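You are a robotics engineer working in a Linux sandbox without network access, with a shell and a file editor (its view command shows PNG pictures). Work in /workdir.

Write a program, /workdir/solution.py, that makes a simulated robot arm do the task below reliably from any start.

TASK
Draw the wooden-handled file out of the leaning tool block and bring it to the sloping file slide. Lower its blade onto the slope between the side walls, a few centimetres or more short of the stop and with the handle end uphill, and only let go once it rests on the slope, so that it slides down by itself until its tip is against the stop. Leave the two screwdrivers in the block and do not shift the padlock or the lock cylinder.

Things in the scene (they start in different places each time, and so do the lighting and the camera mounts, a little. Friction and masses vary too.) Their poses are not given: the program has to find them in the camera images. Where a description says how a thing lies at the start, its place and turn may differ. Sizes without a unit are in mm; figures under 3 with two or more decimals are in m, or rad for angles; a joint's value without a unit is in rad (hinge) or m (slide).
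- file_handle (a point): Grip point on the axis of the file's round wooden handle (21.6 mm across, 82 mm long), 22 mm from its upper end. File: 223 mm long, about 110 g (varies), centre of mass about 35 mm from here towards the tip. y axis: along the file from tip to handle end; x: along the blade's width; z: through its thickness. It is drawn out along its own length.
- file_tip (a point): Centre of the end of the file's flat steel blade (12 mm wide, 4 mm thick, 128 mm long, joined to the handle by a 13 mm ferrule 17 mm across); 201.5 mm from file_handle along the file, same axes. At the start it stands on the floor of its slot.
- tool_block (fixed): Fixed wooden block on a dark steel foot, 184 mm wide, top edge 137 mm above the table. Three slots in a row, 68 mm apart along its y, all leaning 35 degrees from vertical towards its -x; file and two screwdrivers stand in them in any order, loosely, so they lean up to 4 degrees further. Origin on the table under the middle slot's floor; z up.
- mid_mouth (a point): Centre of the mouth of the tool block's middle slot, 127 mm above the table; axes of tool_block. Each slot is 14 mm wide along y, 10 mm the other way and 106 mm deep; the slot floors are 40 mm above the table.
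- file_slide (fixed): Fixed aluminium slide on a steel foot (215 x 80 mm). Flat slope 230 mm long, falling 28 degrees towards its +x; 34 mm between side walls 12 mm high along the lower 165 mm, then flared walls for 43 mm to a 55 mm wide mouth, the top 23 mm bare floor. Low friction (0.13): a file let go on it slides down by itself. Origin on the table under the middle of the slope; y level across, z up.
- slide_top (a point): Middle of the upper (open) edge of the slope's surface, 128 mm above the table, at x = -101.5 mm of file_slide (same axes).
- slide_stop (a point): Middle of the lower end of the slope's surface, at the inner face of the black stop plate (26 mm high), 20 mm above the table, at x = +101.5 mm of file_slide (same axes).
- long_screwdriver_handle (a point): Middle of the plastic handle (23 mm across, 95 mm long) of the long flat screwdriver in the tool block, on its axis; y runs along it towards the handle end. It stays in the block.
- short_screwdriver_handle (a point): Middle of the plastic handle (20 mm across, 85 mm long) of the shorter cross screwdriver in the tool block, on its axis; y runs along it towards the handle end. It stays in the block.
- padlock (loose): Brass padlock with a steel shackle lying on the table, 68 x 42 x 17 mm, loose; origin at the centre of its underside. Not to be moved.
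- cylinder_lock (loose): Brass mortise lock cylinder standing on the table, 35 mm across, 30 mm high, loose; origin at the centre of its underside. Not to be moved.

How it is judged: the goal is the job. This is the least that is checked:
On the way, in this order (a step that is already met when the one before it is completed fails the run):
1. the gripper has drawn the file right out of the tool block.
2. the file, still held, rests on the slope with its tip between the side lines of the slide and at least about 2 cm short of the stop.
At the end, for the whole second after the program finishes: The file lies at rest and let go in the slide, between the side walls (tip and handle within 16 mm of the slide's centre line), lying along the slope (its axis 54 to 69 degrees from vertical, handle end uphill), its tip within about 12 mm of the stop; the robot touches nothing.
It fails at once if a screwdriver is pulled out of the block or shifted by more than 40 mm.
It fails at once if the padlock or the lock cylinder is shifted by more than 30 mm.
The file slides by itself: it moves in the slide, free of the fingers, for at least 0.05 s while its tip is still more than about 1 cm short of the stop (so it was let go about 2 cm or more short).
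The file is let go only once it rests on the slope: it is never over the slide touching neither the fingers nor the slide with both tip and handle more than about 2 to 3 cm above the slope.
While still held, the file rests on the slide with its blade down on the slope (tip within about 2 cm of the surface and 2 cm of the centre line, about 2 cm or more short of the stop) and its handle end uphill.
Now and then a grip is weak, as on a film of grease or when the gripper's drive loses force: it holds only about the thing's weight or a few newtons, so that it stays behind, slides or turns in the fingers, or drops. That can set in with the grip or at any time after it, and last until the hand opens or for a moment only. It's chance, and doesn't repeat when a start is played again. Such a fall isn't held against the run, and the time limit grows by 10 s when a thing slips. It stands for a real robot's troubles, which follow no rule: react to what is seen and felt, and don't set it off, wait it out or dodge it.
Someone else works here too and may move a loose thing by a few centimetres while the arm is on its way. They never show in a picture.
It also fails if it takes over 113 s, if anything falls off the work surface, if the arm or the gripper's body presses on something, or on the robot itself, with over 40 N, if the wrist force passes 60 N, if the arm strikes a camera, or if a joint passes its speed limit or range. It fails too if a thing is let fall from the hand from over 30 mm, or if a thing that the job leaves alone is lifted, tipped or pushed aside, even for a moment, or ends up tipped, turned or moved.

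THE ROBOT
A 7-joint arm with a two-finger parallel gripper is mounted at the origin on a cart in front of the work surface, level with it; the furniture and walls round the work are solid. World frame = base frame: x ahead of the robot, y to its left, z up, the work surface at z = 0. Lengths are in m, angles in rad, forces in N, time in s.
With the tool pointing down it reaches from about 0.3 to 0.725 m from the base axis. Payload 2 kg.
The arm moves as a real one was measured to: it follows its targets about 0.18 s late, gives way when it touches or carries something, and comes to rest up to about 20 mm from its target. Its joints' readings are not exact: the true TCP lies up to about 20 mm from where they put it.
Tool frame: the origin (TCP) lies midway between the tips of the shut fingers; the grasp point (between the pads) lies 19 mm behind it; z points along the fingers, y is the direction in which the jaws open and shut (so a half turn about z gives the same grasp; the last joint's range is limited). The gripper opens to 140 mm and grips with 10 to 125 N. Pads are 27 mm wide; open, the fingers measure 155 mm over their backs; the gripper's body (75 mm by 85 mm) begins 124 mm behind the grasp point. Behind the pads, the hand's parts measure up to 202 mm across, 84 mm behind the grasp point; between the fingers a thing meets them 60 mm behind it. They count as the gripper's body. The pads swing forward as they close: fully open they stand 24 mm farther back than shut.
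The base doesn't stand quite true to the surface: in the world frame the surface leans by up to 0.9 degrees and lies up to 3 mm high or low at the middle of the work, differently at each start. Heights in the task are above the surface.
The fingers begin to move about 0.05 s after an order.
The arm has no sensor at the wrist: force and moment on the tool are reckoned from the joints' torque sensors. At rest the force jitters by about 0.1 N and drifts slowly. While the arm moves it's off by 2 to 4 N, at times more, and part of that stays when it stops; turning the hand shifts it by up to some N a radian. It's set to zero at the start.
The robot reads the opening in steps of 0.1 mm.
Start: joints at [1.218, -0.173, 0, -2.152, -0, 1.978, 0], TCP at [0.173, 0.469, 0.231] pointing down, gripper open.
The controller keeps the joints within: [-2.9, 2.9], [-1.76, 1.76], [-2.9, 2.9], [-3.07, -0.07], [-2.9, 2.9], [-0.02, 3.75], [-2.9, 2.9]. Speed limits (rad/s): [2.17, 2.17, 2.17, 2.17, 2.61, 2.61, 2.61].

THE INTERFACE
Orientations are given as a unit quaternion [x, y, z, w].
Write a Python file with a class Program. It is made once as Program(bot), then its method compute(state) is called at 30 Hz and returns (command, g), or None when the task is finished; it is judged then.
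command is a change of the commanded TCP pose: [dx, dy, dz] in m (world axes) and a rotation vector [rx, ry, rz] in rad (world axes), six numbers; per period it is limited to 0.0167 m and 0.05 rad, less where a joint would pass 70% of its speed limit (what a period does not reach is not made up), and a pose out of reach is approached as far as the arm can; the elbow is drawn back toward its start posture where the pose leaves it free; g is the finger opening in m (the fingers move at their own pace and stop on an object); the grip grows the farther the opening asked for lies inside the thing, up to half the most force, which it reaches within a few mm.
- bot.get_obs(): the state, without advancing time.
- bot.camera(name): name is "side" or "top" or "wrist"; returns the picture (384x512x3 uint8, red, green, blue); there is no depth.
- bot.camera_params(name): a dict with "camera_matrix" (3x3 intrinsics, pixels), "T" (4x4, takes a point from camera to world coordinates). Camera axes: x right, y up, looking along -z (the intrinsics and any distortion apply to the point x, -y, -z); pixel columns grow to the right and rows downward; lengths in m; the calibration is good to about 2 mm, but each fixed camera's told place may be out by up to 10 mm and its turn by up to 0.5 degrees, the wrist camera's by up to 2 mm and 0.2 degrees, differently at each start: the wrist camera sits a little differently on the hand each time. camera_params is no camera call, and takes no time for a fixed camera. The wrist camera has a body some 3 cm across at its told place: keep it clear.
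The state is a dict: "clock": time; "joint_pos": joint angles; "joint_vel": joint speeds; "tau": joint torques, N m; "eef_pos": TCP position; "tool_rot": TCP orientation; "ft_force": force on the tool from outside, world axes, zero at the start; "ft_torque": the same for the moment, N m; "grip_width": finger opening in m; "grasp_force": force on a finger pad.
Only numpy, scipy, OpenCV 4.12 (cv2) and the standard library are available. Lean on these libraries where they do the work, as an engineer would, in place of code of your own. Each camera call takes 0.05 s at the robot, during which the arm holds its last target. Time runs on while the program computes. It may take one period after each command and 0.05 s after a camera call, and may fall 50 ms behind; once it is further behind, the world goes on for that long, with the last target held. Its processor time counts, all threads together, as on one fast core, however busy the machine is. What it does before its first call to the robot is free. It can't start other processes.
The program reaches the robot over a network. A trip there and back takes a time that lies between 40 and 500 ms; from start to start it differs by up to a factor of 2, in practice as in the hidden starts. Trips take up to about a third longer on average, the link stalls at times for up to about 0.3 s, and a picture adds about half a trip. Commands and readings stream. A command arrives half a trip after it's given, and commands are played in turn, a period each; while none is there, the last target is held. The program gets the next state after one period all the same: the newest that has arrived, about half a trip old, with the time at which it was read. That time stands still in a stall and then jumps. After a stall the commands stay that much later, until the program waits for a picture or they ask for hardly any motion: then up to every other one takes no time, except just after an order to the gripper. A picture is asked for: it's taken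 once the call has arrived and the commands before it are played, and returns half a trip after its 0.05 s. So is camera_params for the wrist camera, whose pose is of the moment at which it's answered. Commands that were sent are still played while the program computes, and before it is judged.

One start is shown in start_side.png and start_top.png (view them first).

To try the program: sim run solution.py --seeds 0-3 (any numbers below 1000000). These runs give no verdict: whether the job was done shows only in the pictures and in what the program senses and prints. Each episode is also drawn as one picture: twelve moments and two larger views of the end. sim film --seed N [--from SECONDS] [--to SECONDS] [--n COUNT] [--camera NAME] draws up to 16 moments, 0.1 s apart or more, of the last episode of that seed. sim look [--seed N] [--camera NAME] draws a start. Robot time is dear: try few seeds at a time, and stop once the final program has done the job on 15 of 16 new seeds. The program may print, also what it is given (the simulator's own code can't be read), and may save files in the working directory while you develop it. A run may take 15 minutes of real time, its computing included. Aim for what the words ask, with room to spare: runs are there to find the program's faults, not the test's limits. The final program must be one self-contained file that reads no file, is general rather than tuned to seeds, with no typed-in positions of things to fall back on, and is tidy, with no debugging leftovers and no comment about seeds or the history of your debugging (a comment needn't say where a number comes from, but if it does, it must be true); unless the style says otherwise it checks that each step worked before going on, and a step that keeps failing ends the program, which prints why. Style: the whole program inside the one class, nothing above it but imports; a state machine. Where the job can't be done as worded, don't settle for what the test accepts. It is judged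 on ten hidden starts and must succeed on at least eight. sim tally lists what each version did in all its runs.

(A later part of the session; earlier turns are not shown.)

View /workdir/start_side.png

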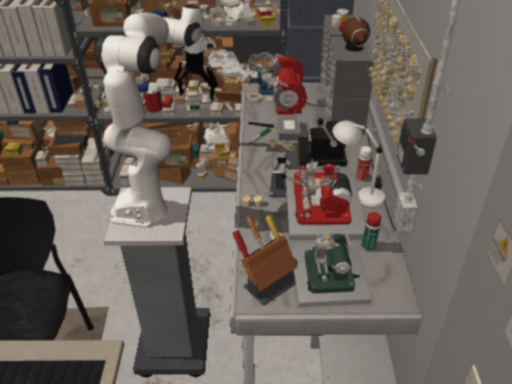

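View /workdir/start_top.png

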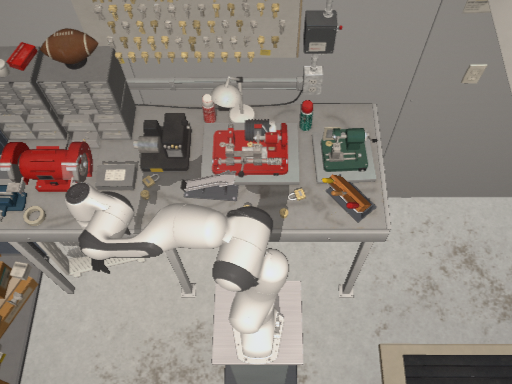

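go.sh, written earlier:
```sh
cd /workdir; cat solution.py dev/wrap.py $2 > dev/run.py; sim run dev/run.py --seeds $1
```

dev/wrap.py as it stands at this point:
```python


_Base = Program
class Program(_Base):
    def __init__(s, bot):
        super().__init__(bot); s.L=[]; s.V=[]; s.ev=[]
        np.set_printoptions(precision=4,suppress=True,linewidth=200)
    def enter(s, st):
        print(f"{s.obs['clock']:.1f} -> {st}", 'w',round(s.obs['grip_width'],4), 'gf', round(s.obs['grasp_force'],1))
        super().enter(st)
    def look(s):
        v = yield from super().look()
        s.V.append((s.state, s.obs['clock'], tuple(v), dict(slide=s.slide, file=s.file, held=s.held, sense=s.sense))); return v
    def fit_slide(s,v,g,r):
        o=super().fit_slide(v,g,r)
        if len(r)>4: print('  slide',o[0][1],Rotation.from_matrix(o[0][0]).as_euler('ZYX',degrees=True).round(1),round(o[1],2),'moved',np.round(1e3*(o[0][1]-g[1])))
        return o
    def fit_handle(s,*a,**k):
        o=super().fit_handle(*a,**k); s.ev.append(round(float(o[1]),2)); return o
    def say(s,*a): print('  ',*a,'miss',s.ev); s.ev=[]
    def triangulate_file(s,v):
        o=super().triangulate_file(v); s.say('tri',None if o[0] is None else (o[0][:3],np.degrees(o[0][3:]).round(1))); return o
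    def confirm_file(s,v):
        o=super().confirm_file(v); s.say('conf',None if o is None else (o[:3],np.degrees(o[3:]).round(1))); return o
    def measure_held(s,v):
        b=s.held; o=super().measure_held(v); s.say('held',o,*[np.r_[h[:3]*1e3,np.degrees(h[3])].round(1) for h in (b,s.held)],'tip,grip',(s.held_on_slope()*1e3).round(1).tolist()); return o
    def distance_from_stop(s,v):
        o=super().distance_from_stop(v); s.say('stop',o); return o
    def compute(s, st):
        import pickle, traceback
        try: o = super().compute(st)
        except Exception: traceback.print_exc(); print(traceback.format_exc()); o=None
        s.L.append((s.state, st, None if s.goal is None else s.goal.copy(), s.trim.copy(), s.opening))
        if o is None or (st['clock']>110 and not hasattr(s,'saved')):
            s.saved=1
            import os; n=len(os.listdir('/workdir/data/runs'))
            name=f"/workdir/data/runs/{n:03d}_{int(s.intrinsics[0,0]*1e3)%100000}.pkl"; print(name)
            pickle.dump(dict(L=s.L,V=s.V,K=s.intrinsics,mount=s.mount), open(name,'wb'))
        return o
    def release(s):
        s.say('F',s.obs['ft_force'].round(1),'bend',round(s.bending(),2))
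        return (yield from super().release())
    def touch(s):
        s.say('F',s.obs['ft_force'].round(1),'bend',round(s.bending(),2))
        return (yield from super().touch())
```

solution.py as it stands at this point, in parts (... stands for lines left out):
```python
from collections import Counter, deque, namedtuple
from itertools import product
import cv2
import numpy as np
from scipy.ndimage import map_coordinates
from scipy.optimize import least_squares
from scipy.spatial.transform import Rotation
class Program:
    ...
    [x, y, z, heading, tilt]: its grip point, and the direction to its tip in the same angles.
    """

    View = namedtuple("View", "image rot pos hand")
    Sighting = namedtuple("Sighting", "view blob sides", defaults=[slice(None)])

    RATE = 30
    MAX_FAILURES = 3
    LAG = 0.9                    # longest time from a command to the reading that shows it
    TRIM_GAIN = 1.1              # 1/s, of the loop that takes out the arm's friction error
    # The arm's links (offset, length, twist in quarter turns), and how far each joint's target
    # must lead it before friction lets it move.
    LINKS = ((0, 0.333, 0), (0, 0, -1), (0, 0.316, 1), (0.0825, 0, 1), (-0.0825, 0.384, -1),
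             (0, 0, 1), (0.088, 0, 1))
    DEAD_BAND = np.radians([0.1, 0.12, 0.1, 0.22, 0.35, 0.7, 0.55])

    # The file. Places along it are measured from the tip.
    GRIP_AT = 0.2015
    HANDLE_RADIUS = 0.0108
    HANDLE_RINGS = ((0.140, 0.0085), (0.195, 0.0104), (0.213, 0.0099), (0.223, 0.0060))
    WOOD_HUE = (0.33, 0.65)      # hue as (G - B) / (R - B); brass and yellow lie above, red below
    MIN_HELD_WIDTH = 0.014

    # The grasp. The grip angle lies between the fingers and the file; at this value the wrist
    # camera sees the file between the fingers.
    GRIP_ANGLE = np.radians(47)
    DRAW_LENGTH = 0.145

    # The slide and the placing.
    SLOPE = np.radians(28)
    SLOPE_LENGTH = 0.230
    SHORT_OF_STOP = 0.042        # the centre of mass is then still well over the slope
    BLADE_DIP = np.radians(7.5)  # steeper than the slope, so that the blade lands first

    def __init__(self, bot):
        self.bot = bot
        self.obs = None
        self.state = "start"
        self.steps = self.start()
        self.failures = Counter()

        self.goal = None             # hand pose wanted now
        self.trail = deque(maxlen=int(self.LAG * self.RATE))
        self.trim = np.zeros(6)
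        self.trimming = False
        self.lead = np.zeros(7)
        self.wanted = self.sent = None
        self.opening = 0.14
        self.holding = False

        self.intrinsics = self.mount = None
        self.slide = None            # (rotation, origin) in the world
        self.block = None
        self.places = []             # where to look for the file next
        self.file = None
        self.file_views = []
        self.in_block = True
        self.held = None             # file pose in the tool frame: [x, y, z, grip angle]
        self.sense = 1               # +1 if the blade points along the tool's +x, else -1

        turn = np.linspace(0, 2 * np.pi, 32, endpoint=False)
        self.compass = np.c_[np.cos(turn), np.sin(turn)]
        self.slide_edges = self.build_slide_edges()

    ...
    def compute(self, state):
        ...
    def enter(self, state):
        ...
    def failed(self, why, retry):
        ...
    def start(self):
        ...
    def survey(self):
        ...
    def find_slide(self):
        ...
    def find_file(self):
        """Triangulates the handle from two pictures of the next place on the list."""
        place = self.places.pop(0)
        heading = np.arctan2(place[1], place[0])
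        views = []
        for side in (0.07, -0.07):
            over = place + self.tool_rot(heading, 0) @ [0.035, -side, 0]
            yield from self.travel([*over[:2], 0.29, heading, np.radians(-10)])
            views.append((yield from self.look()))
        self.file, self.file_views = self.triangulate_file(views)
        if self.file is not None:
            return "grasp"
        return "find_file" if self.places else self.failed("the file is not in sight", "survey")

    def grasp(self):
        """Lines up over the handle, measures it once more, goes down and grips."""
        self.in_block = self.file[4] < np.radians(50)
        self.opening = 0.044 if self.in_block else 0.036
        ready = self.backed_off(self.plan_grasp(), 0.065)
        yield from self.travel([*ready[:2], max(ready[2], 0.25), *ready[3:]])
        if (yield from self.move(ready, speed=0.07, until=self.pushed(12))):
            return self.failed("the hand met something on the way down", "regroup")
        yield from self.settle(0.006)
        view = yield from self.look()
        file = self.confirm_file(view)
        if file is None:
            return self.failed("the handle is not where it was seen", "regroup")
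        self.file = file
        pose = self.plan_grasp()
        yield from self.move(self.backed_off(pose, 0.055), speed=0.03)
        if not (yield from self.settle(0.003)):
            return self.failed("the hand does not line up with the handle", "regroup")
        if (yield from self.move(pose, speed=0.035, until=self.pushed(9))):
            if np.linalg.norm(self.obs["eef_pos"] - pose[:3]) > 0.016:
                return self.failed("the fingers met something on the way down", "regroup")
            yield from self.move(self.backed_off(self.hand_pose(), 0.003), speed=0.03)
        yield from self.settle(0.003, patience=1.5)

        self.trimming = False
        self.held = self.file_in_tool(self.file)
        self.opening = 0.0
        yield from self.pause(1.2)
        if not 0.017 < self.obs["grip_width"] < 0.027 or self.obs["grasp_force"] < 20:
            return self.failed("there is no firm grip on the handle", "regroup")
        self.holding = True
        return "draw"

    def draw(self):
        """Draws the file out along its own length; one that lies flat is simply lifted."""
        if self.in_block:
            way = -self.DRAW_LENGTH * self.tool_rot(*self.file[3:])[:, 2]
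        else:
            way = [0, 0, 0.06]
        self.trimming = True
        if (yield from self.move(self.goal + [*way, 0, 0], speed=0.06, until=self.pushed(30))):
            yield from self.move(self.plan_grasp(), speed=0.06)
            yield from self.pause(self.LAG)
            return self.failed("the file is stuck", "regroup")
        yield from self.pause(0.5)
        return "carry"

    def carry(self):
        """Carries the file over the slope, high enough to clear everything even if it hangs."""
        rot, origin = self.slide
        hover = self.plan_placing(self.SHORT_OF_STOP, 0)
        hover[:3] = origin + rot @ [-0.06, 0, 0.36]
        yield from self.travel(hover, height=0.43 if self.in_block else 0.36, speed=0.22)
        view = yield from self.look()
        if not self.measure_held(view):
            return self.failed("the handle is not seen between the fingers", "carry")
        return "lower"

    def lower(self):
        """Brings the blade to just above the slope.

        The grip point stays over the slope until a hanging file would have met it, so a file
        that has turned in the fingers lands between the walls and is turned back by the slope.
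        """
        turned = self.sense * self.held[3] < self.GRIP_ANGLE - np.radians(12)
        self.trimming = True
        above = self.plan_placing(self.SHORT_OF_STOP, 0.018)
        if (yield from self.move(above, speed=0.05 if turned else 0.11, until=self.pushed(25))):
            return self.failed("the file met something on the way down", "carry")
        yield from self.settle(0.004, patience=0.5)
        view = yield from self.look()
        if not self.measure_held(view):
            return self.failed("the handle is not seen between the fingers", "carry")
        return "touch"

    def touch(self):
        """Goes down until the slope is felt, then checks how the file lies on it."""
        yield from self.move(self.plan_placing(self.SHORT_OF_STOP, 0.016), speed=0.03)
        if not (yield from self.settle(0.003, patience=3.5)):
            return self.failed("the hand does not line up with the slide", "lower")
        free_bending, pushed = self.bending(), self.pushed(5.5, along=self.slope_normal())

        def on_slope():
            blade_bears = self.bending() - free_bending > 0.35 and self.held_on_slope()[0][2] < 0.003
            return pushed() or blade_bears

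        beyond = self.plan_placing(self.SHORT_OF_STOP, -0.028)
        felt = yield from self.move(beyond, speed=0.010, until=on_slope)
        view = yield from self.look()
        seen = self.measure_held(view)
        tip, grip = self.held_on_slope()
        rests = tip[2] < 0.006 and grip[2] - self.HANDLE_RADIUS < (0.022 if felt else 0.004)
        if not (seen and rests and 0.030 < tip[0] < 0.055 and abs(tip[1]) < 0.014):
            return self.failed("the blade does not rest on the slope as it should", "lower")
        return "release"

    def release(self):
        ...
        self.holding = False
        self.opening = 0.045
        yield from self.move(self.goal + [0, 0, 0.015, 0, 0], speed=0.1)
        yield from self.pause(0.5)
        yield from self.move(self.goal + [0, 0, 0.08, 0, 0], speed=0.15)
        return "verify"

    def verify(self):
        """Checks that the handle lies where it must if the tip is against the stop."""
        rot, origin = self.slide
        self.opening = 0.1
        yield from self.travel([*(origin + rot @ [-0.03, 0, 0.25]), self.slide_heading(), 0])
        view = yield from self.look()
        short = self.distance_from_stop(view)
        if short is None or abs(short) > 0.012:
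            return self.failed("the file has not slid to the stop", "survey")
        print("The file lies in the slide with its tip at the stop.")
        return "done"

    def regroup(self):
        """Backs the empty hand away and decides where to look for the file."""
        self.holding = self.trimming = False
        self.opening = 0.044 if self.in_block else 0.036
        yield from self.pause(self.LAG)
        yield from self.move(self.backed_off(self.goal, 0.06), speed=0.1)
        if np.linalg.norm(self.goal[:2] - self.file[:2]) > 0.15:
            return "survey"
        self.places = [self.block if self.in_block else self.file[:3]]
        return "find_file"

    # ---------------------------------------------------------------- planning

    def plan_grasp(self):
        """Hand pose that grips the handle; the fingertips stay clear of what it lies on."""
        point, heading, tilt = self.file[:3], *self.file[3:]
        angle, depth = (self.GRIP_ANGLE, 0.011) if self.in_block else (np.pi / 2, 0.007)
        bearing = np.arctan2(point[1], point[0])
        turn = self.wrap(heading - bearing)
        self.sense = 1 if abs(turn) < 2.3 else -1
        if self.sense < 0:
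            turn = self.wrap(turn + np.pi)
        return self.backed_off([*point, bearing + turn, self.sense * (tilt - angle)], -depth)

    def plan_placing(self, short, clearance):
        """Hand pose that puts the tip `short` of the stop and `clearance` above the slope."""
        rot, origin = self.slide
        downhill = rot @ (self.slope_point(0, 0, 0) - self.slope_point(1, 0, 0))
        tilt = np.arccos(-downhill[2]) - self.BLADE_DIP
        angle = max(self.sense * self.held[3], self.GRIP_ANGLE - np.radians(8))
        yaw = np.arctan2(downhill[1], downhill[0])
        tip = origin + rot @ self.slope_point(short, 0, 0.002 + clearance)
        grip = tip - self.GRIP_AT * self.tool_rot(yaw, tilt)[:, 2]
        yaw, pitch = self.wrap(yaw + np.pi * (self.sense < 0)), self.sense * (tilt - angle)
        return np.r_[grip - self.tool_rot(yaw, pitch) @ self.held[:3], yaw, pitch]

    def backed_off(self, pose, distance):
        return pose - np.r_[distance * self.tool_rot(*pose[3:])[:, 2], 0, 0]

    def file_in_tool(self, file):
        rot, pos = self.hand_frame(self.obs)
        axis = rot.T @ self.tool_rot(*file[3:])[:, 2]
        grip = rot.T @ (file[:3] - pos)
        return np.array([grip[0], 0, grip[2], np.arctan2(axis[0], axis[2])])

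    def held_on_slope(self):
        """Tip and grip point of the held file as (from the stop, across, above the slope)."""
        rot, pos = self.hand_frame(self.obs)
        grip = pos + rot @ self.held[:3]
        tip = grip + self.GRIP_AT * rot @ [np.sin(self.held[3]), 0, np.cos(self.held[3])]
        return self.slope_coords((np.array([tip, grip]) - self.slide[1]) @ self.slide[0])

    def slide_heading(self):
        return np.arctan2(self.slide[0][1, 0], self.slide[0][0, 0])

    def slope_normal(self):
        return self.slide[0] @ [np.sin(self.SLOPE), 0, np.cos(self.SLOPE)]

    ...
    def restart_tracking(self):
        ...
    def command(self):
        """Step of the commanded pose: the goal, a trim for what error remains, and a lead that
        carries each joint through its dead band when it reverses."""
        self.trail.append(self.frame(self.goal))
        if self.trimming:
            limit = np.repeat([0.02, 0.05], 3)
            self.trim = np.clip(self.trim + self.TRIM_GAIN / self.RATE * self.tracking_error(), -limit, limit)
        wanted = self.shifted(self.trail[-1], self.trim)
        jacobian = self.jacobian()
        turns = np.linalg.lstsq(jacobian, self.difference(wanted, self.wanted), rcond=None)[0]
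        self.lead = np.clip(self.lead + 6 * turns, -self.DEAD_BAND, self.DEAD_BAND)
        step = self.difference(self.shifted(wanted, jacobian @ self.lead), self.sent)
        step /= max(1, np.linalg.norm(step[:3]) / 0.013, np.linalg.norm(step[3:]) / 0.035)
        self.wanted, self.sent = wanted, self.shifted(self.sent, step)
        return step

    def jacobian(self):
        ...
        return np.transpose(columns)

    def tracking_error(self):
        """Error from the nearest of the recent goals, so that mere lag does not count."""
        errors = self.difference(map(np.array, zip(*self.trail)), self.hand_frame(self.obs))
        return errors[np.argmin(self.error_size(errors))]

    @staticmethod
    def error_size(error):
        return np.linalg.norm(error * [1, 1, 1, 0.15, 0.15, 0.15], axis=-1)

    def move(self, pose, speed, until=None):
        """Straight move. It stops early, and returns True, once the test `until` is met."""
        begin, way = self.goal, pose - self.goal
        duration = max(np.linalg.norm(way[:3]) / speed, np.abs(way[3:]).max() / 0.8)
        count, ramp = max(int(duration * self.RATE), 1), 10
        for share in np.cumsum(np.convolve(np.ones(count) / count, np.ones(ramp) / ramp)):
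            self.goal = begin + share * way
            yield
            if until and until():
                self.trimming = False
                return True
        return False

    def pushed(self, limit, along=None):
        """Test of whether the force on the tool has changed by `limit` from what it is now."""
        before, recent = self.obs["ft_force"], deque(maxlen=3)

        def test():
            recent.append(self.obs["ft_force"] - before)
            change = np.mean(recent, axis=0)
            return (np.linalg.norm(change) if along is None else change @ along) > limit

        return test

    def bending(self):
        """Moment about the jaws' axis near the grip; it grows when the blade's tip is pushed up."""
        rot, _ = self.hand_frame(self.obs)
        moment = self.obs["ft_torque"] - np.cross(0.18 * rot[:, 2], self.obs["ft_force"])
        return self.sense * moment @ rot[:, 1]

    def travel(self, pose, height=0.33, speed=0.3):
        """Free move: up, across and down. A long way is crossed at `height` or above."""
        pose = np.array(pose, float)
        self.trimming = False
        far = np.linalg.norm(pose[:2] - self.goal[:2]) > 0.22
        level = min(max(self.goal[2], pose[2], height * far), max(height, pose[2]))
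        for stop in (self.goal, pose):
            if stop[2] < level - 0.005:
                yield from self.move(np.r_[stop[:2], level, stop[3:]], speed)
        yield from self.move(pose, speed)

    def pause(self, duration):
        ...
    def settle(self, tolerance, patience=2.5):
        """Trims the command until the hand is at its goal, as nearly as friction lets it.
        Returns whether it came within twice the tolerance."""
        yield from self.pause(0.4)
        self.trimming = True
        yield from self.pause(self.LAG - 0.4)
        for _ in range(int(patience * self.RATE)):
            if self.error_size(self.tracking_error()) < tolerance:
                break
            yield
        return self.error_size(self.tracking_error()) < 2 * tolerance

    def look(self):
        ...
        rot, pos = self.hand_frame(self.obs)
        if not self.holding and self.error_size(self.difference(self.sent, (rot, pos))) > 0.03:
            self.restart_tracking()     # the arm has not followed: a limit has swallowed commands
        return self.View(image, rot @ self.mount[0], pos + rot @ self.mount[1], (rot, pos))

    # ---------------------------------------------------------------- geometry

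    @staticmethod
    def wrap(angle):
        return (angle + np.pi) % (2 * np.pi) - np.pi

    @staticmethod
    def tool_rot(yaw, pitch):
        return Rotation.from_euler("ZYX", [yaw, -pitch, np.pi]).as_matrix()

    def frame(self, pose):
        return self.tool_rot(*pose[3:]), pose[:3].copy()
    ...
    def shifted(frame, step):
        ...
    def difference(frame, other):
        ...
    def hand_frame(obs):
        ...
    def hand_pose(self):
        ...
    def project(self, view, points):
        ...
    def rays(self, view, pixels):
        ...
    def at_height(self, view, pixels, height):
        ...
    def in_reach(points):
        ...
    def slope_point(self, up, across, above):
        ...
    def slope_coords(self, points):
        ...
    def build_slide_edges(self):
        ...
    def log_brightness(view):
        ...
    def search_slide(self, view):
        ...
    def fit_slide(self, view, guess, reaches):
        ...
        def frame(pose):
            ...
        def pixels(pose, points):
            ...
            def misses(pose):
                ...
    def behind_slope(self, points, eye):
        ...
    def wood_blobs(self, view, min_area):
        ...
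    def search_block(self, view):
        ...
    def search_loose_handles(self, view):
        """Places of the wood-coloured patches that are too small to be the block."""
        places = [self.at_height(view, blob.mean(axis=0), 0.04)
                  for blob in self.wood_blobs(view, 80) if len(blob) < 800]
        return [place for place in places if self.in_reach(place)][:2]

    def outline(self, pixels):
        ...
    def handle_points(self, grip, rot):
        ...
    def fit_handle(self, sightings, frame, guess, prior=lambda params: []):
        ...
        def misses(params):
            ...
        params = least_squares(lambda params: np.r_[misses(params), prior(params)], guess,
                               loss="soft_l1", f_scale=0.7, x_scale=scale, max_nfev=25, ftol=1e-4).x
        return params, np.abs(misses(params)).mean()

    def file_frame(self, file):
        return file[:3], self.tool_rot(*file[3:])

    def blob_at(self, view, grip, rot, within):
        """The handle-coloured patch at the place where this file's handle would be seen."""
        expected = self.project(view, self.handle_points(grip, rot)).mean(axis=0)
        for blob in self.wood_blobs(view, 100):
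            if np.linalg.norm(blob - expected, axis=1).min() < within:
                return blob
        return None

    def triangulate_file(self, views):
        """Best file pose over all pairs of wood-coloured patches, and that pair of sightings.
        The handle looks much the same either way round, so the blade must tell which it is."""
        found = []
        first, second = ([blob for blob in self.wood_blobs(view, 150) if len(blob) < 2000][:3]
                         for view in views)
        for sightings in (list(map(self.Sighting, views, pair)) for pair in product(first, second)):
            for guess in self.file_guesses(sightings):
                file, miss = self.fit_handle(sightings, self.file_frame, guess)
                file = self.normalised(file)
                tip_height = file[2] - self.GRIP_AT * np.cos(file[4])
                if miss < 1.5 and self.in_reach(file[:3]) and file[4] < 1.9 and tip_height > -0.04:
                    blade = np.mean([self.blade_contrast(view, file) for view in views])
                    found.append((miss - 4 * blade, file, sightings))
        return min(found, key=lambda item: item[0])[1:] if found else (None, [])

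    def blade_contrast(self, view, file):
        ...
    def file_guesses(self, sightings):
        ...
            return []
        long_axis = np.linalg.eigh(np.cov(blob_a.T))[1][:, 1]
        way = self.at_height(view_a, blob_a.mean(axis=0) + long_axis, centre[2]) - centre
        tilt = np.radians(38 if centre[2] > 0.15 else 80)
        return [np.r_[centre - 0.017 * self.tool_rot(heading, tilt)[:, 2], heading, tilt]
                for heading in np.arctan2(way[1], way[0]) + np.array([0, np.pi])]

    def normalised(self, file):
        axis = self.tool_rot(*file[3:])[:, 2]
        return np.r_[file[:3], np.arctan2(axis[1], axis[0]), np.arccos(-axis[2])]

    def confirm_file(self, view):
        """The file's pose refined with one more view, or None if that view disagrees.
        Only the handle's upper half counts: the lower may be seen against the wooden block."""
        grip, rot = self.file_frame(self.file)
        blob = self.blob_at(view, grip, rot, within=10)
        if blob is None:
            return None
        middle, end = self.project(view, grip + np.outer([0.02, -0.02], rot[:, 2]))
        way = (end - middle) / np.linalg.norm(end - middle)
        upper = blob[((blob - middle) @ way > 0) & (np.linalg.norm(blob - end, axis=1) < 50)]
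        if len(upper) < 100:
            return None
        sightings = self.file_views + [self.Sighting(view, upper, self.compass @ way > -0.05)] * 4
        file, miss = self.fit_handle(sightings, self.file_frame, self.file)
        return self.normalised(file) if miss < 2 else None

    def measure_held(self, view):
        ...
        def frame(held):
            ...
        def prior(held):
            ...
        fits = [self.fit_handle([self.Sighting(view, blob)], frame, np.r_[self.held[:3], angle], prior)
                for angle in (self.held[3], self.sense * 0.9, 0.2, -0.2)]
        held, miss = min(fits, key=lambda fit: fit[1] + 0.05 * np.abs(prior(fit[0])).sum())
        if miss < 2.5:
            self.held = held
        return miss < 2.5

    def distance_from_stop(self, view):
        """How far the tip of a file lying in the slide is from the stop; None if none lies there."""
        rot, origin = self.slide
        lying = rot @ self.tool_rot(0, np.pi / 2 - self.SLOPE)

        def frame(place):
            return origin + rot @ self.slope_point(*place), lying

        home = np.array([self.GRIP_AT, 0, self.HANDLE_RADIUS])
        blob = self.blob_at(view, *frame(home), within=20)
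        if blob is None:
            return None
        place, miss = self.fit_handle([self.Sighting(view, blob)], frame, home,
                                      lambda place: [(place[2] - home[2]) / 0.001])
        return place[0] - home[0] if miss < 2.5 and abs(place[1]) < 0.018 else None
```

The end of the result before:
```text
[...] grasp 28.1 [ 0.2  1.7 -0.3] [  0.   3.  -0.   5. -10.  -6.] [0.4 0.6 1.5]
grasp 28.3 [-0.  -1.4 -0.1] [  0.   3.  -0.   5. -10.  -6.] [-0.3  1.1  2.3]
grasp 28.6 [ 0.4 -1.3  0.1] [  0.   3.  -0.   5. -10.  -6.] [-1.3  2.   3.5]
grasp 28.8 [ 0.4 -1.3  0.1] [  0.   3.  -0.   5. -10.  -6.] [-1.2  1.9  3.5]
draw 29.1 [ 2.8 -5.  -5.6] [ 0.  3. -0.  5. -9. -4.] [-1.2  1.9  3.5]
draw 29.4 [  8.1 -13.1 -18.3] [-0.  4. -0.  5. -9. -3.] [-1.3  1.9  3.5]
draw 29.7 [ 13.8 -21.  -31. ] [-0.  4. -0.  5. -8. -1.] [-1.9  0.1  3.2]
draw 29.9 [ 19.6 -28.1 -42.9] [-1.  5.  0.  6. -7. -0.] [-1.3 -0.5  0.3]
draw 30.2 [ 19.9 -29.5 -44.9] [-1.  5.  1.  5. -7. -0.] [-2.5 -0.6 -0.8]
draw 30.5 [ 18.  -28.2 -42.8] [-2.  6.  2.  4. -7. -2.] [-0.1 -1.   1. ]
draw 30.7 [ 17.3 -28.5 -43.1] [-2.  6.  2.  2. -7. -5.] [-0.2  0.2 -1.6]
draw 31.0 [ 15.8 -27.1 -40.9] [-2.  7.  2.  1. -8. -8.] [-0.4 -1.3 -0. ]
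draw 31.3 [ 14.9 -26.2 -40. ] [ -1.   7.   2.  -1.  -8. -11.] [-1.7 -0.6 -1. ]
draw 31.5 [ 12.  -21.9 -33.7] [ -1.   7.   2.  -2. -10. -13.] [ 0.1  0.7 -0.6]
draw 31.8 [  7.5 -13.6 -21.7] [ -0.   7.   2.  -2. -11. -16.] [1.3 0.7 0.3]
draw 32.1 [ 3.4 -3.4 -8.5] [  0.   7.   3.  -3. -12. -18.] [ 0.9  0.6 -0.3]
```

```bash
cd /workdir; cat > dev/db.py <<'E'
from dev.show import *
rows=[]
for n in (12,13,11,8):
  d,P=load(n);L=d['L'];E=[];Q=[];lag=17 if n!=11 else 14
  for i,(s,st,g,tr,o) in enumerate(L):
    if i<lag or s not in('grasp','lower','touch'): continue
    _,_,g,tr,_=L[i-lag];P.obs=st
    e=P.difference(P.shifted(P.frame(g),tr),P.hand_frame(st));E.append(np.linalg.lstsq(P.jacobian(),e,rcond=None)[0]);Q.append(st['joint_vel'])
  E=np.degrees(E);Q=np.degrees(Q);ims=[]
  for j in range(7):
    im=np.full((280,280,3),255,np.uint8)
    for a in range(-2,3): cv2.line(im,(0,140-a*60),(280,140-a*60),(200,200,200))
    cv2.line(im,(140,0),(140,280),(200,200,200))
    for e,v in zip(E[:,j],Q[:,j]): cv2.circle(im,(int(140+v*25),int(140-e*60)),1,(0,0,0),-1)
    cv2.putText(im,f'{n} q{j+1}',(5,20),0,.6,(0,0,255),2);ims.append(im)
  rows.append(np.hstack(ims))
cv2.imwrite('m.png',np.vstack(rows))
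for n in (12,16,13,15,11,7,8,9,14):
  d,P=load(n);L=d['L'];e=[]
  for s,st,g,tr,o in L:
    P.trail.append(P.frame(g));P.obs=st
    if s=='grasp' and st['clock']<34 and st['eef_pos'][2]<.225: e.append(np.abs(P.tracking_error()[:3]@P.tool_rot(*g[3:]))[:2])
  print(n,np.max(e,0)*1e3,np.mean(e,0)*1e3,len(e))
E
python3 -m dev.db
```

View /workdir/m.png

```text
12 [1.5461 0.8504] [0.5647 0.4494] 79
16 [1.7958 2.2351] [1.2648 1.2505] 78
13 [1.9073 0.4651] [1.2854 0.2486] 69
15 [1.7745 1.1106] [1.014  0.6823] 69
11 [2.0713 2.0694] [1.4838 1.3191] 81
7 [3.0579 1.4377] [2.1911 1.1812] 122
8 [1.7138 0.1357] [1.2599 0.1031] 77
9 [2.2845 1.9394] [0.88   1.2001] 79
14 [3.3995 1.2058] [2.1798 0.8717] 116
```

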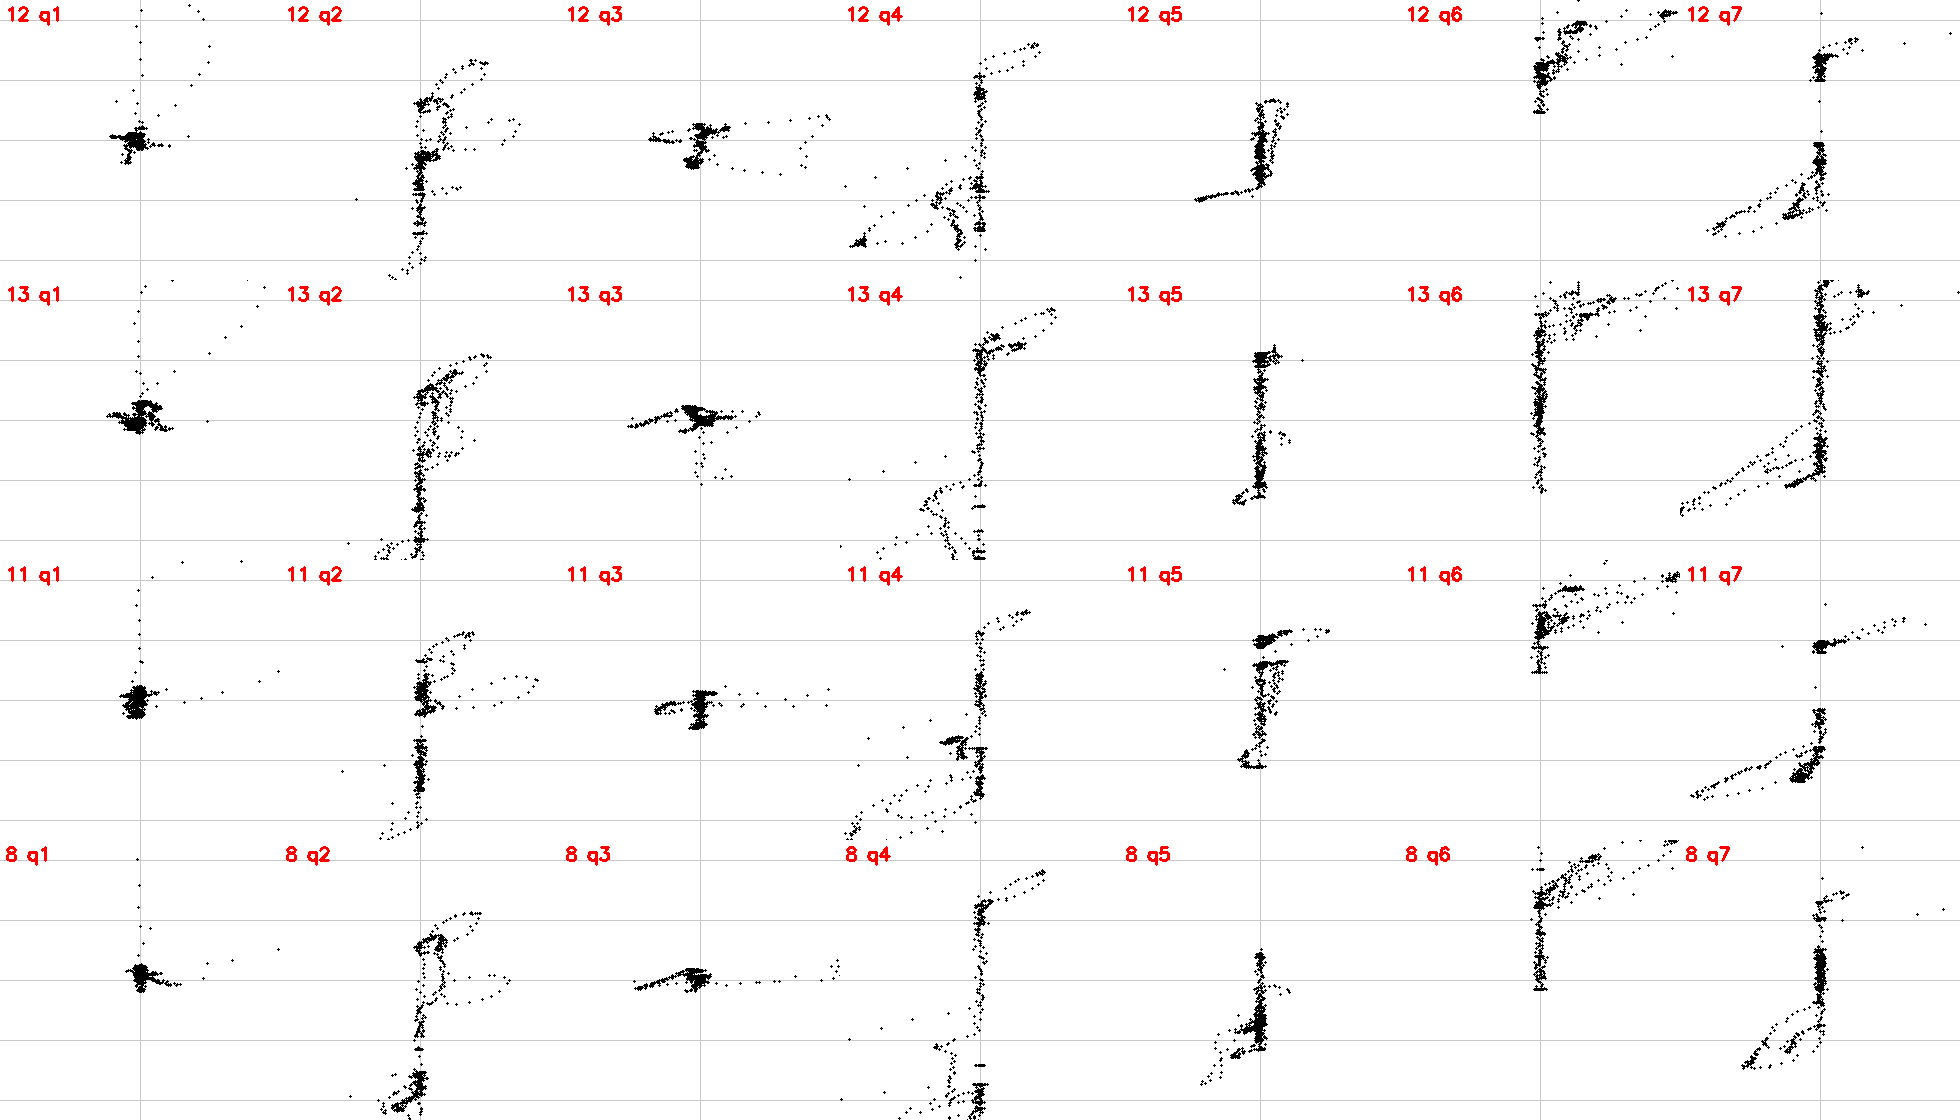

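```bash
cd /workdir; sed -i 's/self.lead + 6 \* turns/self.lead + self.LEAD_GAIN * turns/; s/^    DEAD_BAND = .*/&\n    LEAD_GAIN = 6/' solution.py; cat > dev/simarm.py <<'E'
from dev.show import *
from multiprocessing import Pool
d,_=load(8);st0=d['L'][0][1]
def fk0(q):
    r=np.eye(3);p=np.zeros(3)
    for (a,l,t),x in zip(Program.LINKS,q):
        c,s=np.cos(t*np.pi/2),np.sin(t*np.pi/2);C,S=np.cos(x),np.sin(x)
        p=p+a*r[:,0];r=r@np.array([[1,0,0],[0,c,-s],[0,s,c]])@np.array([[C,-S,0],[S,C,0],[0,0,1]]);p=p+l*r[:,2]
    return r,p+.3509*r[:,2]
RO=fk0(st0['joint_pos'])[0].T@R.from_quat(st0['tool_rot']).as_matrix()
def ob(q):
    r,p=fk0(q);return dict(joint_pos=q.copy(),eef_pos=p,tool_rot=R.from_matrix(r@RO).as_quat(),ft_force=np.zeros(3))
def run(a):
    db,K,G,seed=a;rng=np.random.default_rng(seed)
    P=Program(None);P.DEAD_BAND=np.radians([.1,.7,.1,.65,.6,.9,.65])*db;P.LEAD_GAIN=K;P.TRIM_GAIN=G;H=Program(None)
    true=np.radians([.15,1.05,.15,.95,.85,1.3,.9])*rng.uniform(.75,1.3,7);lag=int(rng.integers(8,15))
    q=[l for l in d['L'] if l[0]=='lower'][0][1]['joint_pos'].copy();qc=q.copy();hist=[q.copy()]*lag;P.obs=ob(q);P.restart_tracking();tgt=P.hand_frame(P.obs)
    k=d['V'][-2][3];P.slide=(k['slide'][0],k['slide'][1]+np.r_[rng.uniform(-.1,0),0,0]);P.held=k['held'];out={'t':0,'y':0,'ok':1}
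    def script():
        h=P.plan_placing(.042,0);h[:3]=P.slide[1]+P.slide[0]@[-.06,0,.36]
        yield from P.move(h+[-.05,-.15,.07,-.5,0],.3);yield from P.move(h+[0,0,.07,0,0],.2);yield from P.move(h,.2);yield from P.pause(1)
        P.trimming=True;yield from P.move(P.plan_placing(.042,.018),.11);yield from P.settle(.004,.5);P.trimming=False;yield from P.pause(1)
        yield from P.move(P.plan_placing(.042,.016)+np.r_[rng.normal(0,.001,3),0,0],.03);n=N[0];out['ok']=yield from P.settle(.003,3.5);out['t']=(N[0]-n)/30
        for _ in P.move(P.plan_placing(.042,-.016),.01):
            out['y']=max(out['y'],abs(P.held_on_slope()[0][1])*1e3);yield
    N=[0]
    for _ in script():
        N[0]+=1;tgt=P.shifted(tgt,P.command());H.obs=ob(qc)
        qc=qc+np.linalg.lstsq(H.jacobian(),P.difference(tgt,P.hand_frame(H.obs)),rcond=None)[0]
        e=qc-q;q=q+.2*(e-np.clip(e,-true,true));hist.append(q.copy());P.obs=ob(hist.pop(0))
    return out['t'],out['y'],out['ok']
if __name__=='__main__':
  with Pool(4) as p:
    for c in [(0,0,1.1),(.4,6,1.1),(1,3,1.1),(1,6,1.1),(1,6,.7),(1,12,.7),(1,12,1.1),(1.2,12,.8),(1.2,25,.8)]:
        r=np.array(p.map(run,[c+(s,) for s in range(24)]));print(c,r.mean(0).round(2),r.max(0).round(1))
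E
OMP_NUM_THREADS=1 python3 -m dev.simarm
```

```text
(0, 0, 1.1) [1.24 3.81 1.  ] [2.4 9.2 1. ]
(0.4, 6, 1.1) [1.03 2.68 1.  ] [ 2.3 11.1  1. ]
(1, 3, 1.1) [1.08 2.21 1.  ] [2.4 6.3 1. ]
(1, 6, 1.1) [1.23 2.44 1.  ] [3.5 8.4 1. ]
(1, 6, 0.7) [1.01 1.75 1.  ] [2.2 4.9 1. ]
(1, 12, 0.7) [0.97 1.43 1.  ] [1.8 5.3 1. ]
(1, 12, 1.1) [1.25 2.5  1.  ] [3.9 8.6 1. ]
(1.2, 12, 0.8) [0.96 1.59 1.  ] [1.6 6.4 1. ]
(1.2, 25, 0.8) [0.92 1.46 1.  ] [1.1 5.5 1. ]
```

```bash
cd /workdir; python3 - <<'E'
s=open('solution.py').read()
def rep(a,b,n=1):
    global s
    assert s.count(a)>=1,a
    s=s.replace(a,b)
def cut(a,b,new):
    global s
    i=s.index(a);j=s.index(b,i);s=s[:i]+new+s[j:]
rep("self.LEAD_GAIN * turns","12 * turns");rep("    LEAD_GAIN = 6\n","")
rep("[0.1, 0.12, 0.1, 0.22, 0.35, 0.7, 0.55]","[0.1, 0.7, 0.1, 0.65, 0.6, 0.9, 0.65]");rep("TRIM_GAIN = 1.1 ","TRIM_GAIN = 0.7 ")
rep("        self.in_block = True\n","        self.site = \"block\"          # where the file is taken from: block, slide or table\n        self.rested = False          # the blade has rested on the slope in this grip\n")
cut("    # The grasp.","    DRAW_LENGTH",'''    # The grasp. The grip angle lies between the fingers and the file; at this value the wrist
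    # camera sees the file between the fingers.
    GRIP_ANGLE = np.radians(47)
    Grasp = namedtuple("Grasp", "place angle depth opening speed")
    GRASPS = {
        "block": Grasp(GRIP_AT, GRIP_ANGLE, 0.011, 0.044, 0.035),
        "table": Grasp(0.183, np.pi / 2, 0.008, 0.036, 0.014),
        "slide": Grasp(0.213, np.pi / 2, 0.008, 0.032, 0.014),    # above the side walls' ends
    }
''')
rep('''self.tool_rot(heading, 0) @ [0.035, -side, 0]''','''self.tool_rot(heading, 0) @ [0.04, -side, 0]''')
rep("0.29, heading, np.radians(-10)]","0.28, heading, np.radians(-5)]")
cut("    def grasp(self):","    def lower(self):",'''    def grasp(self):
        """Lines up over the handle, measures it once more, goes down and grips."""
        self.site, self.rested = self.file_site(), False
        grasp = self.GRASPS[self.site]
        pose = self.plan_grasp()
        if self.site == "table" and not self.room_for_hand(pose):
            return self.failed("the file lies too near the slide or the block for the hand", "survey")
        self.opening = grasp.opening
        ready = self.backed_off(pose, 0.065)
        yield from self.travel([*ready[:2], max(ready[2], 0.26), *ready[3:]])
        if (yield from self.move(ready, speed=0.06, until=self.pushed(12))):
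            return self.failed("the hand met something on the way down", "regroup")
        yield from self.settle(0.006)
        view = yield from self.look()
        file = self.confirm_file(view)
        if file is None:
            return self.failed("the handle is not where it was seen", "regroup")

        self.file = file
        pose = self.plan_grasp()
        yield from self.move(self.backed_off(pose, 0.05), speed=0.03)
        if not (yield from self.settle(0.003)):
            return self.failed("the hand does not line up with the handle", "regroup")
        if (yield from self.move(pose, grasp.speed, until=self.pushed(7))):
            if self.site == "block" or np.linalg.norm(self.obs["eef_pos"] - pose[:3]) > 0.025:
                return self.failed("the fingers met something on the way down", "regroup")
            floor = np.r_[self.obs["eef_pos"], pose[3:]]
            yield from self.move(self.backed_off(floor, 0.003), speed=0.05)
        yield from self.settle(0.003, patience=1.5)

        self.trimming = False
        self.held = self.file_in_tool()
        self.opening = 0.0
        yield from self.pause(1.1)
        if not 0.016 < self.obs["grip_width"] < 0.027 or self.obs["grasp_force"] < self.FIRM_GRIP:
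            return self.failed("there is no firm grip on the handle", "regroup")
        self.holding = True
        return "draw"

    def draw(self):
        """Draws the file out along its own length; one that lies somewhere is simply lifted.
        If the grip gives way while the file can still go back, it is put back and gripped anew."""
        start, width, stuck = self.goal, self.obs["grip_width"], self.pushed(30)

        def trouble():
            weak = self.obs["grasp_force"] < self.FIRM_GRIP or self.obs["grip_width"] < width - 0.0015
            return stuck() or (weak and np.linalg.norm(self.goal[:3] - start[:3]) < 0.09)

        if self.site == "block":
            way = -self.DRAW_LENGTH * self.tool_rot(*self.file[3:])[:, 2]
        else:
            way = [0, 0, 0.06]
        self.trimming = True
        if (yield from self.move(start + [*way, 0, 0], speed=0.06, until=trouble)):
            yield from self.move(start, speed=0.04, until=None if stuck() else self.pushed(10))
            return self.failed("the file does not come along with the hand", "regroup")
        return "carry"

    def carry(self):
        """Carries the file over the slope, high enough to clear everything even if it hangs."""
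        rot, origin = self.slide
        hover = self.plan_placing(self.SHORT_OF_STOP, 0)
        hover[:3] = origin + rot @ [-0.06, 0, 0.36]
        if np.linalg.norm(self.goal[:2] - self.block[:2]) < 0.25:
            inland = np.r_[(self.block[:2] + origin[:2]) / 2, 0.43, (self.goal[3:] + hover[3:]) / 2]
            yield from self.travel(inland, speed=0.22)     # keeps the file away from the table's edge
            yield from self.move(hover, speed=0.22)
        else:
            yield from self.travel(hover, speed=0.22)
        view = yield from self.look()
        if not self.measure_held(view):
            return self.failed("the handle is not seen between the fingers", "carry")
        return "lower"

''')
rep("    MIN_HELD_WIDTH = 0.014\n","    MIN_HELD_WIDTH = 0.014\n    FIRM_GRIP = 20               # N on a pad\n")
rep('''        felt = yield from self.move(beyond, speed=0.010, until=on_slope)
''','''        felt = self.rested = yield from self.move(beyond, speed=0.010, until=on_slope)
''')
rep('''        if not (seen and rests and 0.030 < tip[0] < 0.055 and abs(tip[1]) < 0.014):
''','''        self.rested = seen and rests and 0.030 < tip[0] < 0.055 and abs(tip[1]) < 0.014
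        if not self.rested:
''')
cut("    def verify(self):","    def plan_placing",'''    def verify(self):
        """Looks into the slide. A file that stuck, or got there by falling, is picked up again."""
        rot, origin = self.slide
        self.opening = 0.1
        yield from self.travel([*(origin + rot @ [-0.03, 0, 0.25]), self.slide_heading(), 0])
        view = yield from self.look()
        self.file, self.file_views = self.file_in_slide(view)
        if self.file is None:
            return self.failed("the file does not lie in the slide", "survey")
        if not self.rested:
            return self.failed("the file fell into the slide before it was set down", "grasp")
        if self.on_slope(self.file[:3])[0] > self.GRIP_AT + 0.008:
            return self.failed("the file has not slid to the stop", "grasp")
        print("The file lies in the slide with its tip at the stop.")
        return "done"

    def regroup(self):
        """Backs the empty hand away and decides where to look for the file."""
        self.holding = self.trimming = False
        self.opening = self.GRASPS[self.site].opening
        yield from self.pause(0.5)
        yield from self.move(self.backed_off(self.goal, 0.06), speed=0.1)
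        if self.site == "block" and np.linalg.norm(self.goal[:2] - self.file[:2]) < 0.15:
            self.places = [self.block]
            return "find_file"
        return "verify" if np.linalg.norm(self.goal[:2] - self.slide[1][:2]) < 0.18 else "survey"

    # ---------------------------------------------------------------- planning

    def file_site(self):
        if self.file[4] < np.radians(50):
            return "block"
        up, across, above = self.on_slope(self.file[:3])
        return "slide" if 0 < up < 0.26 and abs(across) < 0.025 and abs(above) < 0.03 else "table"

    def plan_grasp(self):
        """Hand pose that grips the handle, turned half round if the last joint needs that."""
        grasp = self.GRASPS[self.site]
        heading, tilt = self.file[3:]
        point = self.file[:3] + (self.GRIP_AT - grasp.place) * self.tool_rot(heading, tilt)[:, 2]
        bearing = np.arctan2(point[1], point[0])
        turn = self.wrap(heading - bearing)
        self.sense = 1 if abs(turn) < 2.3 else -1
        if self.sense < 0:
            turn = self.wrap(turn + np.pi)
        return self.backed_off([*point, bearing + turn, self.sense * (tilt - grasp.angle)], -grasp.depth)

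    def room_for_hand(self, pose):
        """Whether the hand, which widens behind the fingertips, clears the slide and the block."""
        rot, origin = self.slide
        x, y, z = ((self.slide_edges[0] @ rot.T + origin - pose[:3]) @ self.tool_rot(*pose[3:])).T
        inside = (z < -0.01) & (np.abs(x) < 0.035) & (np.abs(y) < np.minimum(0.035 - 0.6 * z, 0.09))
        return not inside.any() and np.linalg.norm(pose[:2] - self.block[:2]) > 0.13

''')
cut("    def file_in_tool","    def slide_heading",'''    def file_in_tool(self):
        """The file's pose in the tool frame as the fingers close; they centre it between them."""
        rot, pos = self.hand_frame(self.obs)
        axis = rot.T @ self.tool_rot(*self.file[3:])[:, 2]
        grip = rot.T @ (self.file[:3] - pos)
        return np.array([grip[0], 0, grip[2], np.arctan2(axis[0], axis[2])])

    def held_on_slope(self):
        """Tip and grip point of the held file, in the slope's coordinates."""
        rot, pos = self.hand_frame(self.obs)
        grip = pos + rot @ self.held[:3]
        tip = grip + self.GRIP_AT * rot @ [np.sin(self.held[3]), 0, np.cos(self.held[3])]
        return self.on_slope(np.array([tip, grip]))

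    def on_slope(self, points):
        """World points as (up the slope from the stop, across it, above it)."""
        return self.slope_coords((points - self.slide[1]) @ self.slide[0])

''')
rep("def on_slope():","def touching():");rep("until=on_slope","until=touching")
cut("    def move(self,","    def pushed",'''    def move(self, pose, speed, until=None):
        """Straight move. It stops early, and returns True, once the test `until` is met; the test
        goes on until the arm has caught up."""
        begin, way = self.goal, pose - self.goal
        duration = max(np.linalg.norm(way[:3]) / speed, np.abs(way[3:]).max() / 0.8,
                       abs(self.elbow_bend(pose) - self.elbow_bend(begin)) / 0.8)
        count, ramp = max(int(duration * self.RATE), 1), 10
        shares = np.cumsum(np.convolve(np.ones(count) / count, np.ones(ramp) / ramp))
        for share in np.r_[shares, np.ones(self.trail.maxlen if until else 0)]:
            self.goal = begin + share * way
            yield
            if until and until():
                self.trimming = False
                return True
        return False

    def elbow_bend(self, pose):
        """Roughly how far the elbow is from straight when the hand has this pose."""
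        wrist = pose[:3] - 0.351 * self.tool_rot(*pose[3:])[:, 2]
        span = np.hypot(np.hypot(*wrist[:2]) - 0.088, wrist[2] - 0.333)
        return 2 * np.arccos(min(span / 0.719, 1))

''')
cut("    def travel(self,","    def pause",'''    def travel(self, pose, speed=0.3):
        """Free move: up, across and down. A long way is crossed at a safe height, and a pose that
        would stretch the arm is drawn in towards the base."""
        pose = np.array(pose, float)
        while self.elbow_bend(pose) < np.radians(42):
            pose[:2] *= 0.995
        self.trimming = False
        far = np.linalg.norm(pose[:2] - self.goal[:2]) > 0.22
        level = max(pose[2], self.SAFE_HEIGHT if far else min(self.goal[2], self.SAFE_HEIGHT))
        for stop in (self.goal, pose):
            if stop[2] < level - 0.005:
                yield from self.move(np.r_[stop[:2], level, stop[3:]], speed)
        yield from self.move(pose, speed)

''')
rep("    MAX_FAILURES = 3\n","    MAX_FAILURES = 3\n    SAFE_HEIGHT = 0.31           # the fingertips clear the tools in the block\n")
cut("        yield from self.pause(0.4)\n        self.trimming = True","    def look",'''        self.trimming = True
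        blocked = self.pushed(8)
        while np.linalg.norm(self.trail[0][1] - self.goal[:3]) > 1e-4 and not blocked():
            yield
        for _ in range(int(patience * self.RATE)):
            if self.error_size(self.tracking_error()) < tolerance or blocked():
                break
            yield
        return self.error_size(self.tracking_error()) < 2 * tolerance

''')
i=s.index("    def distance_from_stop");s=s[:i]+'''    def file_in_slide(self, view):
        """Pose of a file that lies in the slide, handle uphill, and its sighting; or None."""
        rot, origin = self.slide

        def frame(place):
            lying = self.tool_rot(place[3], np.pi / 2 - self.SLOPE)
            return origin + rot @ self.slope_point(*place[:3]), rot @ lying

        home = np.array([self.GRIP_AT, 0, self.HANDLE_RADIUS, 0])
        blob = self.blob_at(view, *frame(home), within=20)
        if blob is None:
            return None, []
        sightings = [self.Sighting(view, blob)]
        place, miss = self.fit_handle(sightings, frame, home, lambda place: [(place[2] - home[2]) / 0.001])
        if miss > 2.5 or abs(place[1]) > 0.02 or abs(place[3]) > 0.25 or place[0] < home[0] - 0.02:
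            return None, []
        return self.file_pose(*frame(place)), sightings
'''
cut("    def normalised","    def confirm_file","")
rep("    def blob_at",'''    @staticmethod
    def file_pose(grip, rot):
        return np.r_[grip, np.arctan2(rot[1, 2], rot[0, 2]), np.arccos(-rot[2, 2])]

    def blob_at''')
rep("self.normalised(file)","self.file_pose(*self.file_frame(file))")
rep("handle-coloured","wood-coloured")
open('solution.py','w').write(s)
w=open('dev/wrap.py').read()
w=w.replace("""    def distance_from_stop(s,v):
        o=super().distance_from_stop(v); s.say('stop',o); return o""","""    def file_in_slide(s,v):
        o=super().file_in_slide(v); s.say('inslide',None if o[0] is None else s.on_slope(o[0][:3])); return o""")
w=w.replace("if o is None or (st['clock']>110 and not hasattr(s,'saved')):","if o is None or (st['clock']>110 and not hasattr(s,'saved')):")
open('dev/wrap.py','w').write(w)
E
cat > dev/loose.py <<'E'

_W = Program
class Program(_W):
    """development only: loosens the fingers once so that the file turns, slides or drops"""
    def loosen(s,mode):
        print('  LOOSEN',mode); w=s.obs['grip_width']; s.opening=w+0.0003
        if mode=='drop':
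            s.opening=0.023; yield from s.pause(0.5); s.opening=0; yield from s.pause(2); return
        for i in range(14):
            yield from s.pause(0.7); print('   ',round(s.opening*1e3,2),s.obs['grip_width'],round(s.obs['grasp_force'],1))
            if s.obs['grasp_force']<3.5: break
            s.opening+=0.00006 if s.obs['grasp_force']<10 else 0.0002
        yield from s.pause(0.5)
        if mode=='moment': s.opening=0
    def mode(s): return MODES[int(s.slide[1][0]>SPLIT)]
    def lower(s):
        if not hasattr(s,'did') and s.mode()!='drop':
            s.did=1; yield from s.loosen(s.mode()); return 'carry'
        return (yield from super().lower())
    def touch(s):
        if not hasattr(s,'did') and s.mode()=='drop':
            s.did=1; yield from s.loosen('drop')
        return (yield from super().touch())
E
(cat dev/loose.py; echo "MODES,SPLIT=('drop','moment'),0.5") > dev/l1.py; bash dev/go.sh 10,13 dev/l1.py
```

```text
seed 10: stopped at 113.01 s: out of time (113.01 s, 0.58 s of it while the program computed)
  peaks (forces smoothed over 0.04 s; joint_speed as a share of its limit): {'wrist_N': 2.81, 'joint_speed': 0.7}
  printed:
    0.3 -> survey w 0.1399 gf 0.0
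    6.2 -> find_slide w 0.1399 gf 0.0
      slide [0.4358 0.1923 0.0129] [95.   0.7 -0.8] 0.98 moved [-3. 10.  9.]
    11.2 -> find_file w 0.1399 gf 0.0
       tri (array([ 0.5053, -0.2632,  0.1969]), array([-53.1,  38.6])) miss [0.46, 3.82]
    20.0 -> grasp w 0.1399 gf 0.0
       conf (array([ 0.505 , -0.2633,  0.1971]), array([-52.7,  38.7])) miss [0.42]
    30.1 -> draw w 0.0186 gf 60.8
    33.7 -> carry w 0.0186 gf 61.1
       held True [  1.    0.  -11.8  47.1] [ -3.    0.7 -15.6  47.8] tip,grip [[107.6, 6.4, 219.4], [307.9, 5.1, 241.1]] miss [0.34, 0.34, 1.99, 1.99]
    40.9 -> lower w 0.0186 gf 60.9
       held True [ -3.    0.7 -15.6  47.8] [ -3.7   0.4 -17.6  47.4] tip,grip [[46.1, -10.9, 24.9], [245.7, -8.0, 52.8]] miss [0.35, 0.35, 2.0, 2.0]
    45.9 -> touch w 0.0186 gf 61.0
      LOOSEN drop
    'touch' failed: the file slipped out of the fingers. Going to 'regroup'.
    47.0 -> regroup w 0.011 gf 0.0
    48.4 -> verify w 0.044 gf 0.0
       inslide None miss []
    'verify' failed: the file does not lie in the slide. Going to 'survey'.
    51.1 -> survey w 0.1001 gf 0.0
    56.3 -> find_file w 0.1399 gf 0.0
       tri None miss [18.18, 18.21, 16.02, 15.94]
    63.1 -> find_file w 0.1399 gf 0.0
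       tri None miss []
    'find_file' failed: the file is not in sight. Going to 'survey'.
    70.8 -> survey w 0.1399 gf 0.0
    75.2 -> find_file w 0.1399 gf 0.0
       tri (array([0.41  , 0.2793, 0.034 ]), array([-67.6, 107.3])) miss [0.75, 0.75]
    83.0 -> grasp w 0.1399 gf 0.0
       conf (array([0.4136, 0.2805, 0.0635]), array([-66. , 106.8])) miss [1.03]
    'grasp' failed: the hand does not line up with the handle. Going to 'regroup'.
    104.5 -> regroup w 0.032 gf 0.0
    105.8 -> verify w 0.032 gf 0.0
    /workdir/data/runs/019_79252.pkl
seed 13: ran (73.9 s, 0.53 s of it while the program computed)
  peaks (forces smoothed over 0.04 s; joint_speed as a share of its limit): {'wrist_N': 3.19, 'joint_speed': 0.39}
  printed:
    0.3 -> survey w 0.1399 gf 0.0
    6.2 -> find_slide w 0.1399 gf 0.0
      slide [0.5602 0.2471 0.0117] [78.1  0.6 -0.8] 0.95 moved [-4.  8.  4.]
    10.8 -> find_file w 0.1399 gf 0.0
       tri (array([ 0.3884, -0.3167,  0.2013]), array([-56.6,  37.6])) miss [0.45, 4.31]
    19.2 -> grasp w 0.1399 gf 0.0
       conf (array([ 0.3887, -0.3175,  0.2024]), array([-56.4,  36.4])) miss [0.47]
    30.9 -> draw w 0.0182 gf 61.4
    34.5 -> carry w 0.0182 gf 61.4
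       held True [  3.9   0.  -18.2  47.9] [ -7.7  -2.1 -22.3  47.3] tip,grip [[111.0, 8.6, 195.2], [310.1, 6.6, 226.2]] miss [0.44, 0.44, 1.48, 1.48]
    41.4 -> lower w 0.0182 gf 61.5
      LOOSEN moment
        18.52 0.018906 46.3
        18.72 0.019044 43.0
        18.92 0.01932 39.8
        19.12 0.019458 36.6
        19.32 0.019596 33.4
        19.52 0.019733999999999998 30.3
        19.72 0.02001 27.1
        19.92 0.020148 24.1
        20.12 0.020286 21.0
        20.32 0.020423999999999998 18.0
        20.52 0.0207 15.0
        20.72 0.020838 12.0
        20.92 0.020975999999999998 9.1
        20.98 0.021113999999999997 8.3
    51.7 -> carry w 0.0211 gf 8.3
       held True [ -7.7  -2.1 -22.3  47.3] [ -7.6  -2.  -21.9  47.4] tip,grip [[120.1, 1.6, 211.0], [319.7, 3.7, 238.2]] miss [0.36, 0.36, 1.6, 1.6]
    53.5 -> lower w 0.0182 gf 61.1
       held True [ -7.6  -2.  -21.9  47.4] [ -7.6  -2.  -21.6  47.5] tip,grip [[44.4, -11.6, 33.5], [244.6, -8.0, 56.7]] miss [0.38, 0.38, 1.55, 1.55]
    58.5 -> touch w 0.0182 gf 61.2
       F [ 2.5  0.8 -1.4] bend -0.58 miss []
       held True [ -7.6  -2.  -21.6  47.5] [ -7.5  -2.1 -20.4  48.9] tip,grip [[37.5, -3.5, -4.7], [238.1, -1.3, 14.8]] miss [0.33, 0.33, 1.5, 1.5]
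    67.8 -> release w 0.0182 gf 61.2
       F [0.1 2.5 2.1] bend 0.15 miss []
    69.5 -> verify w 0.045 gf 0.0
       inslide [ 0.1956 -0.0036  0.0015] miss [0.5]
    The file lies in the slide with its tip at the stop.
    72.3 -> done w 0.1001 gf 0.0
    /workdir/data/runs/018_79252.pkl
seed 10 drawn, picture: /workdir/pics/film_23_10.png
seed 13 drawn, picture: /workdir/pics/film_23_13.png
2 run
```

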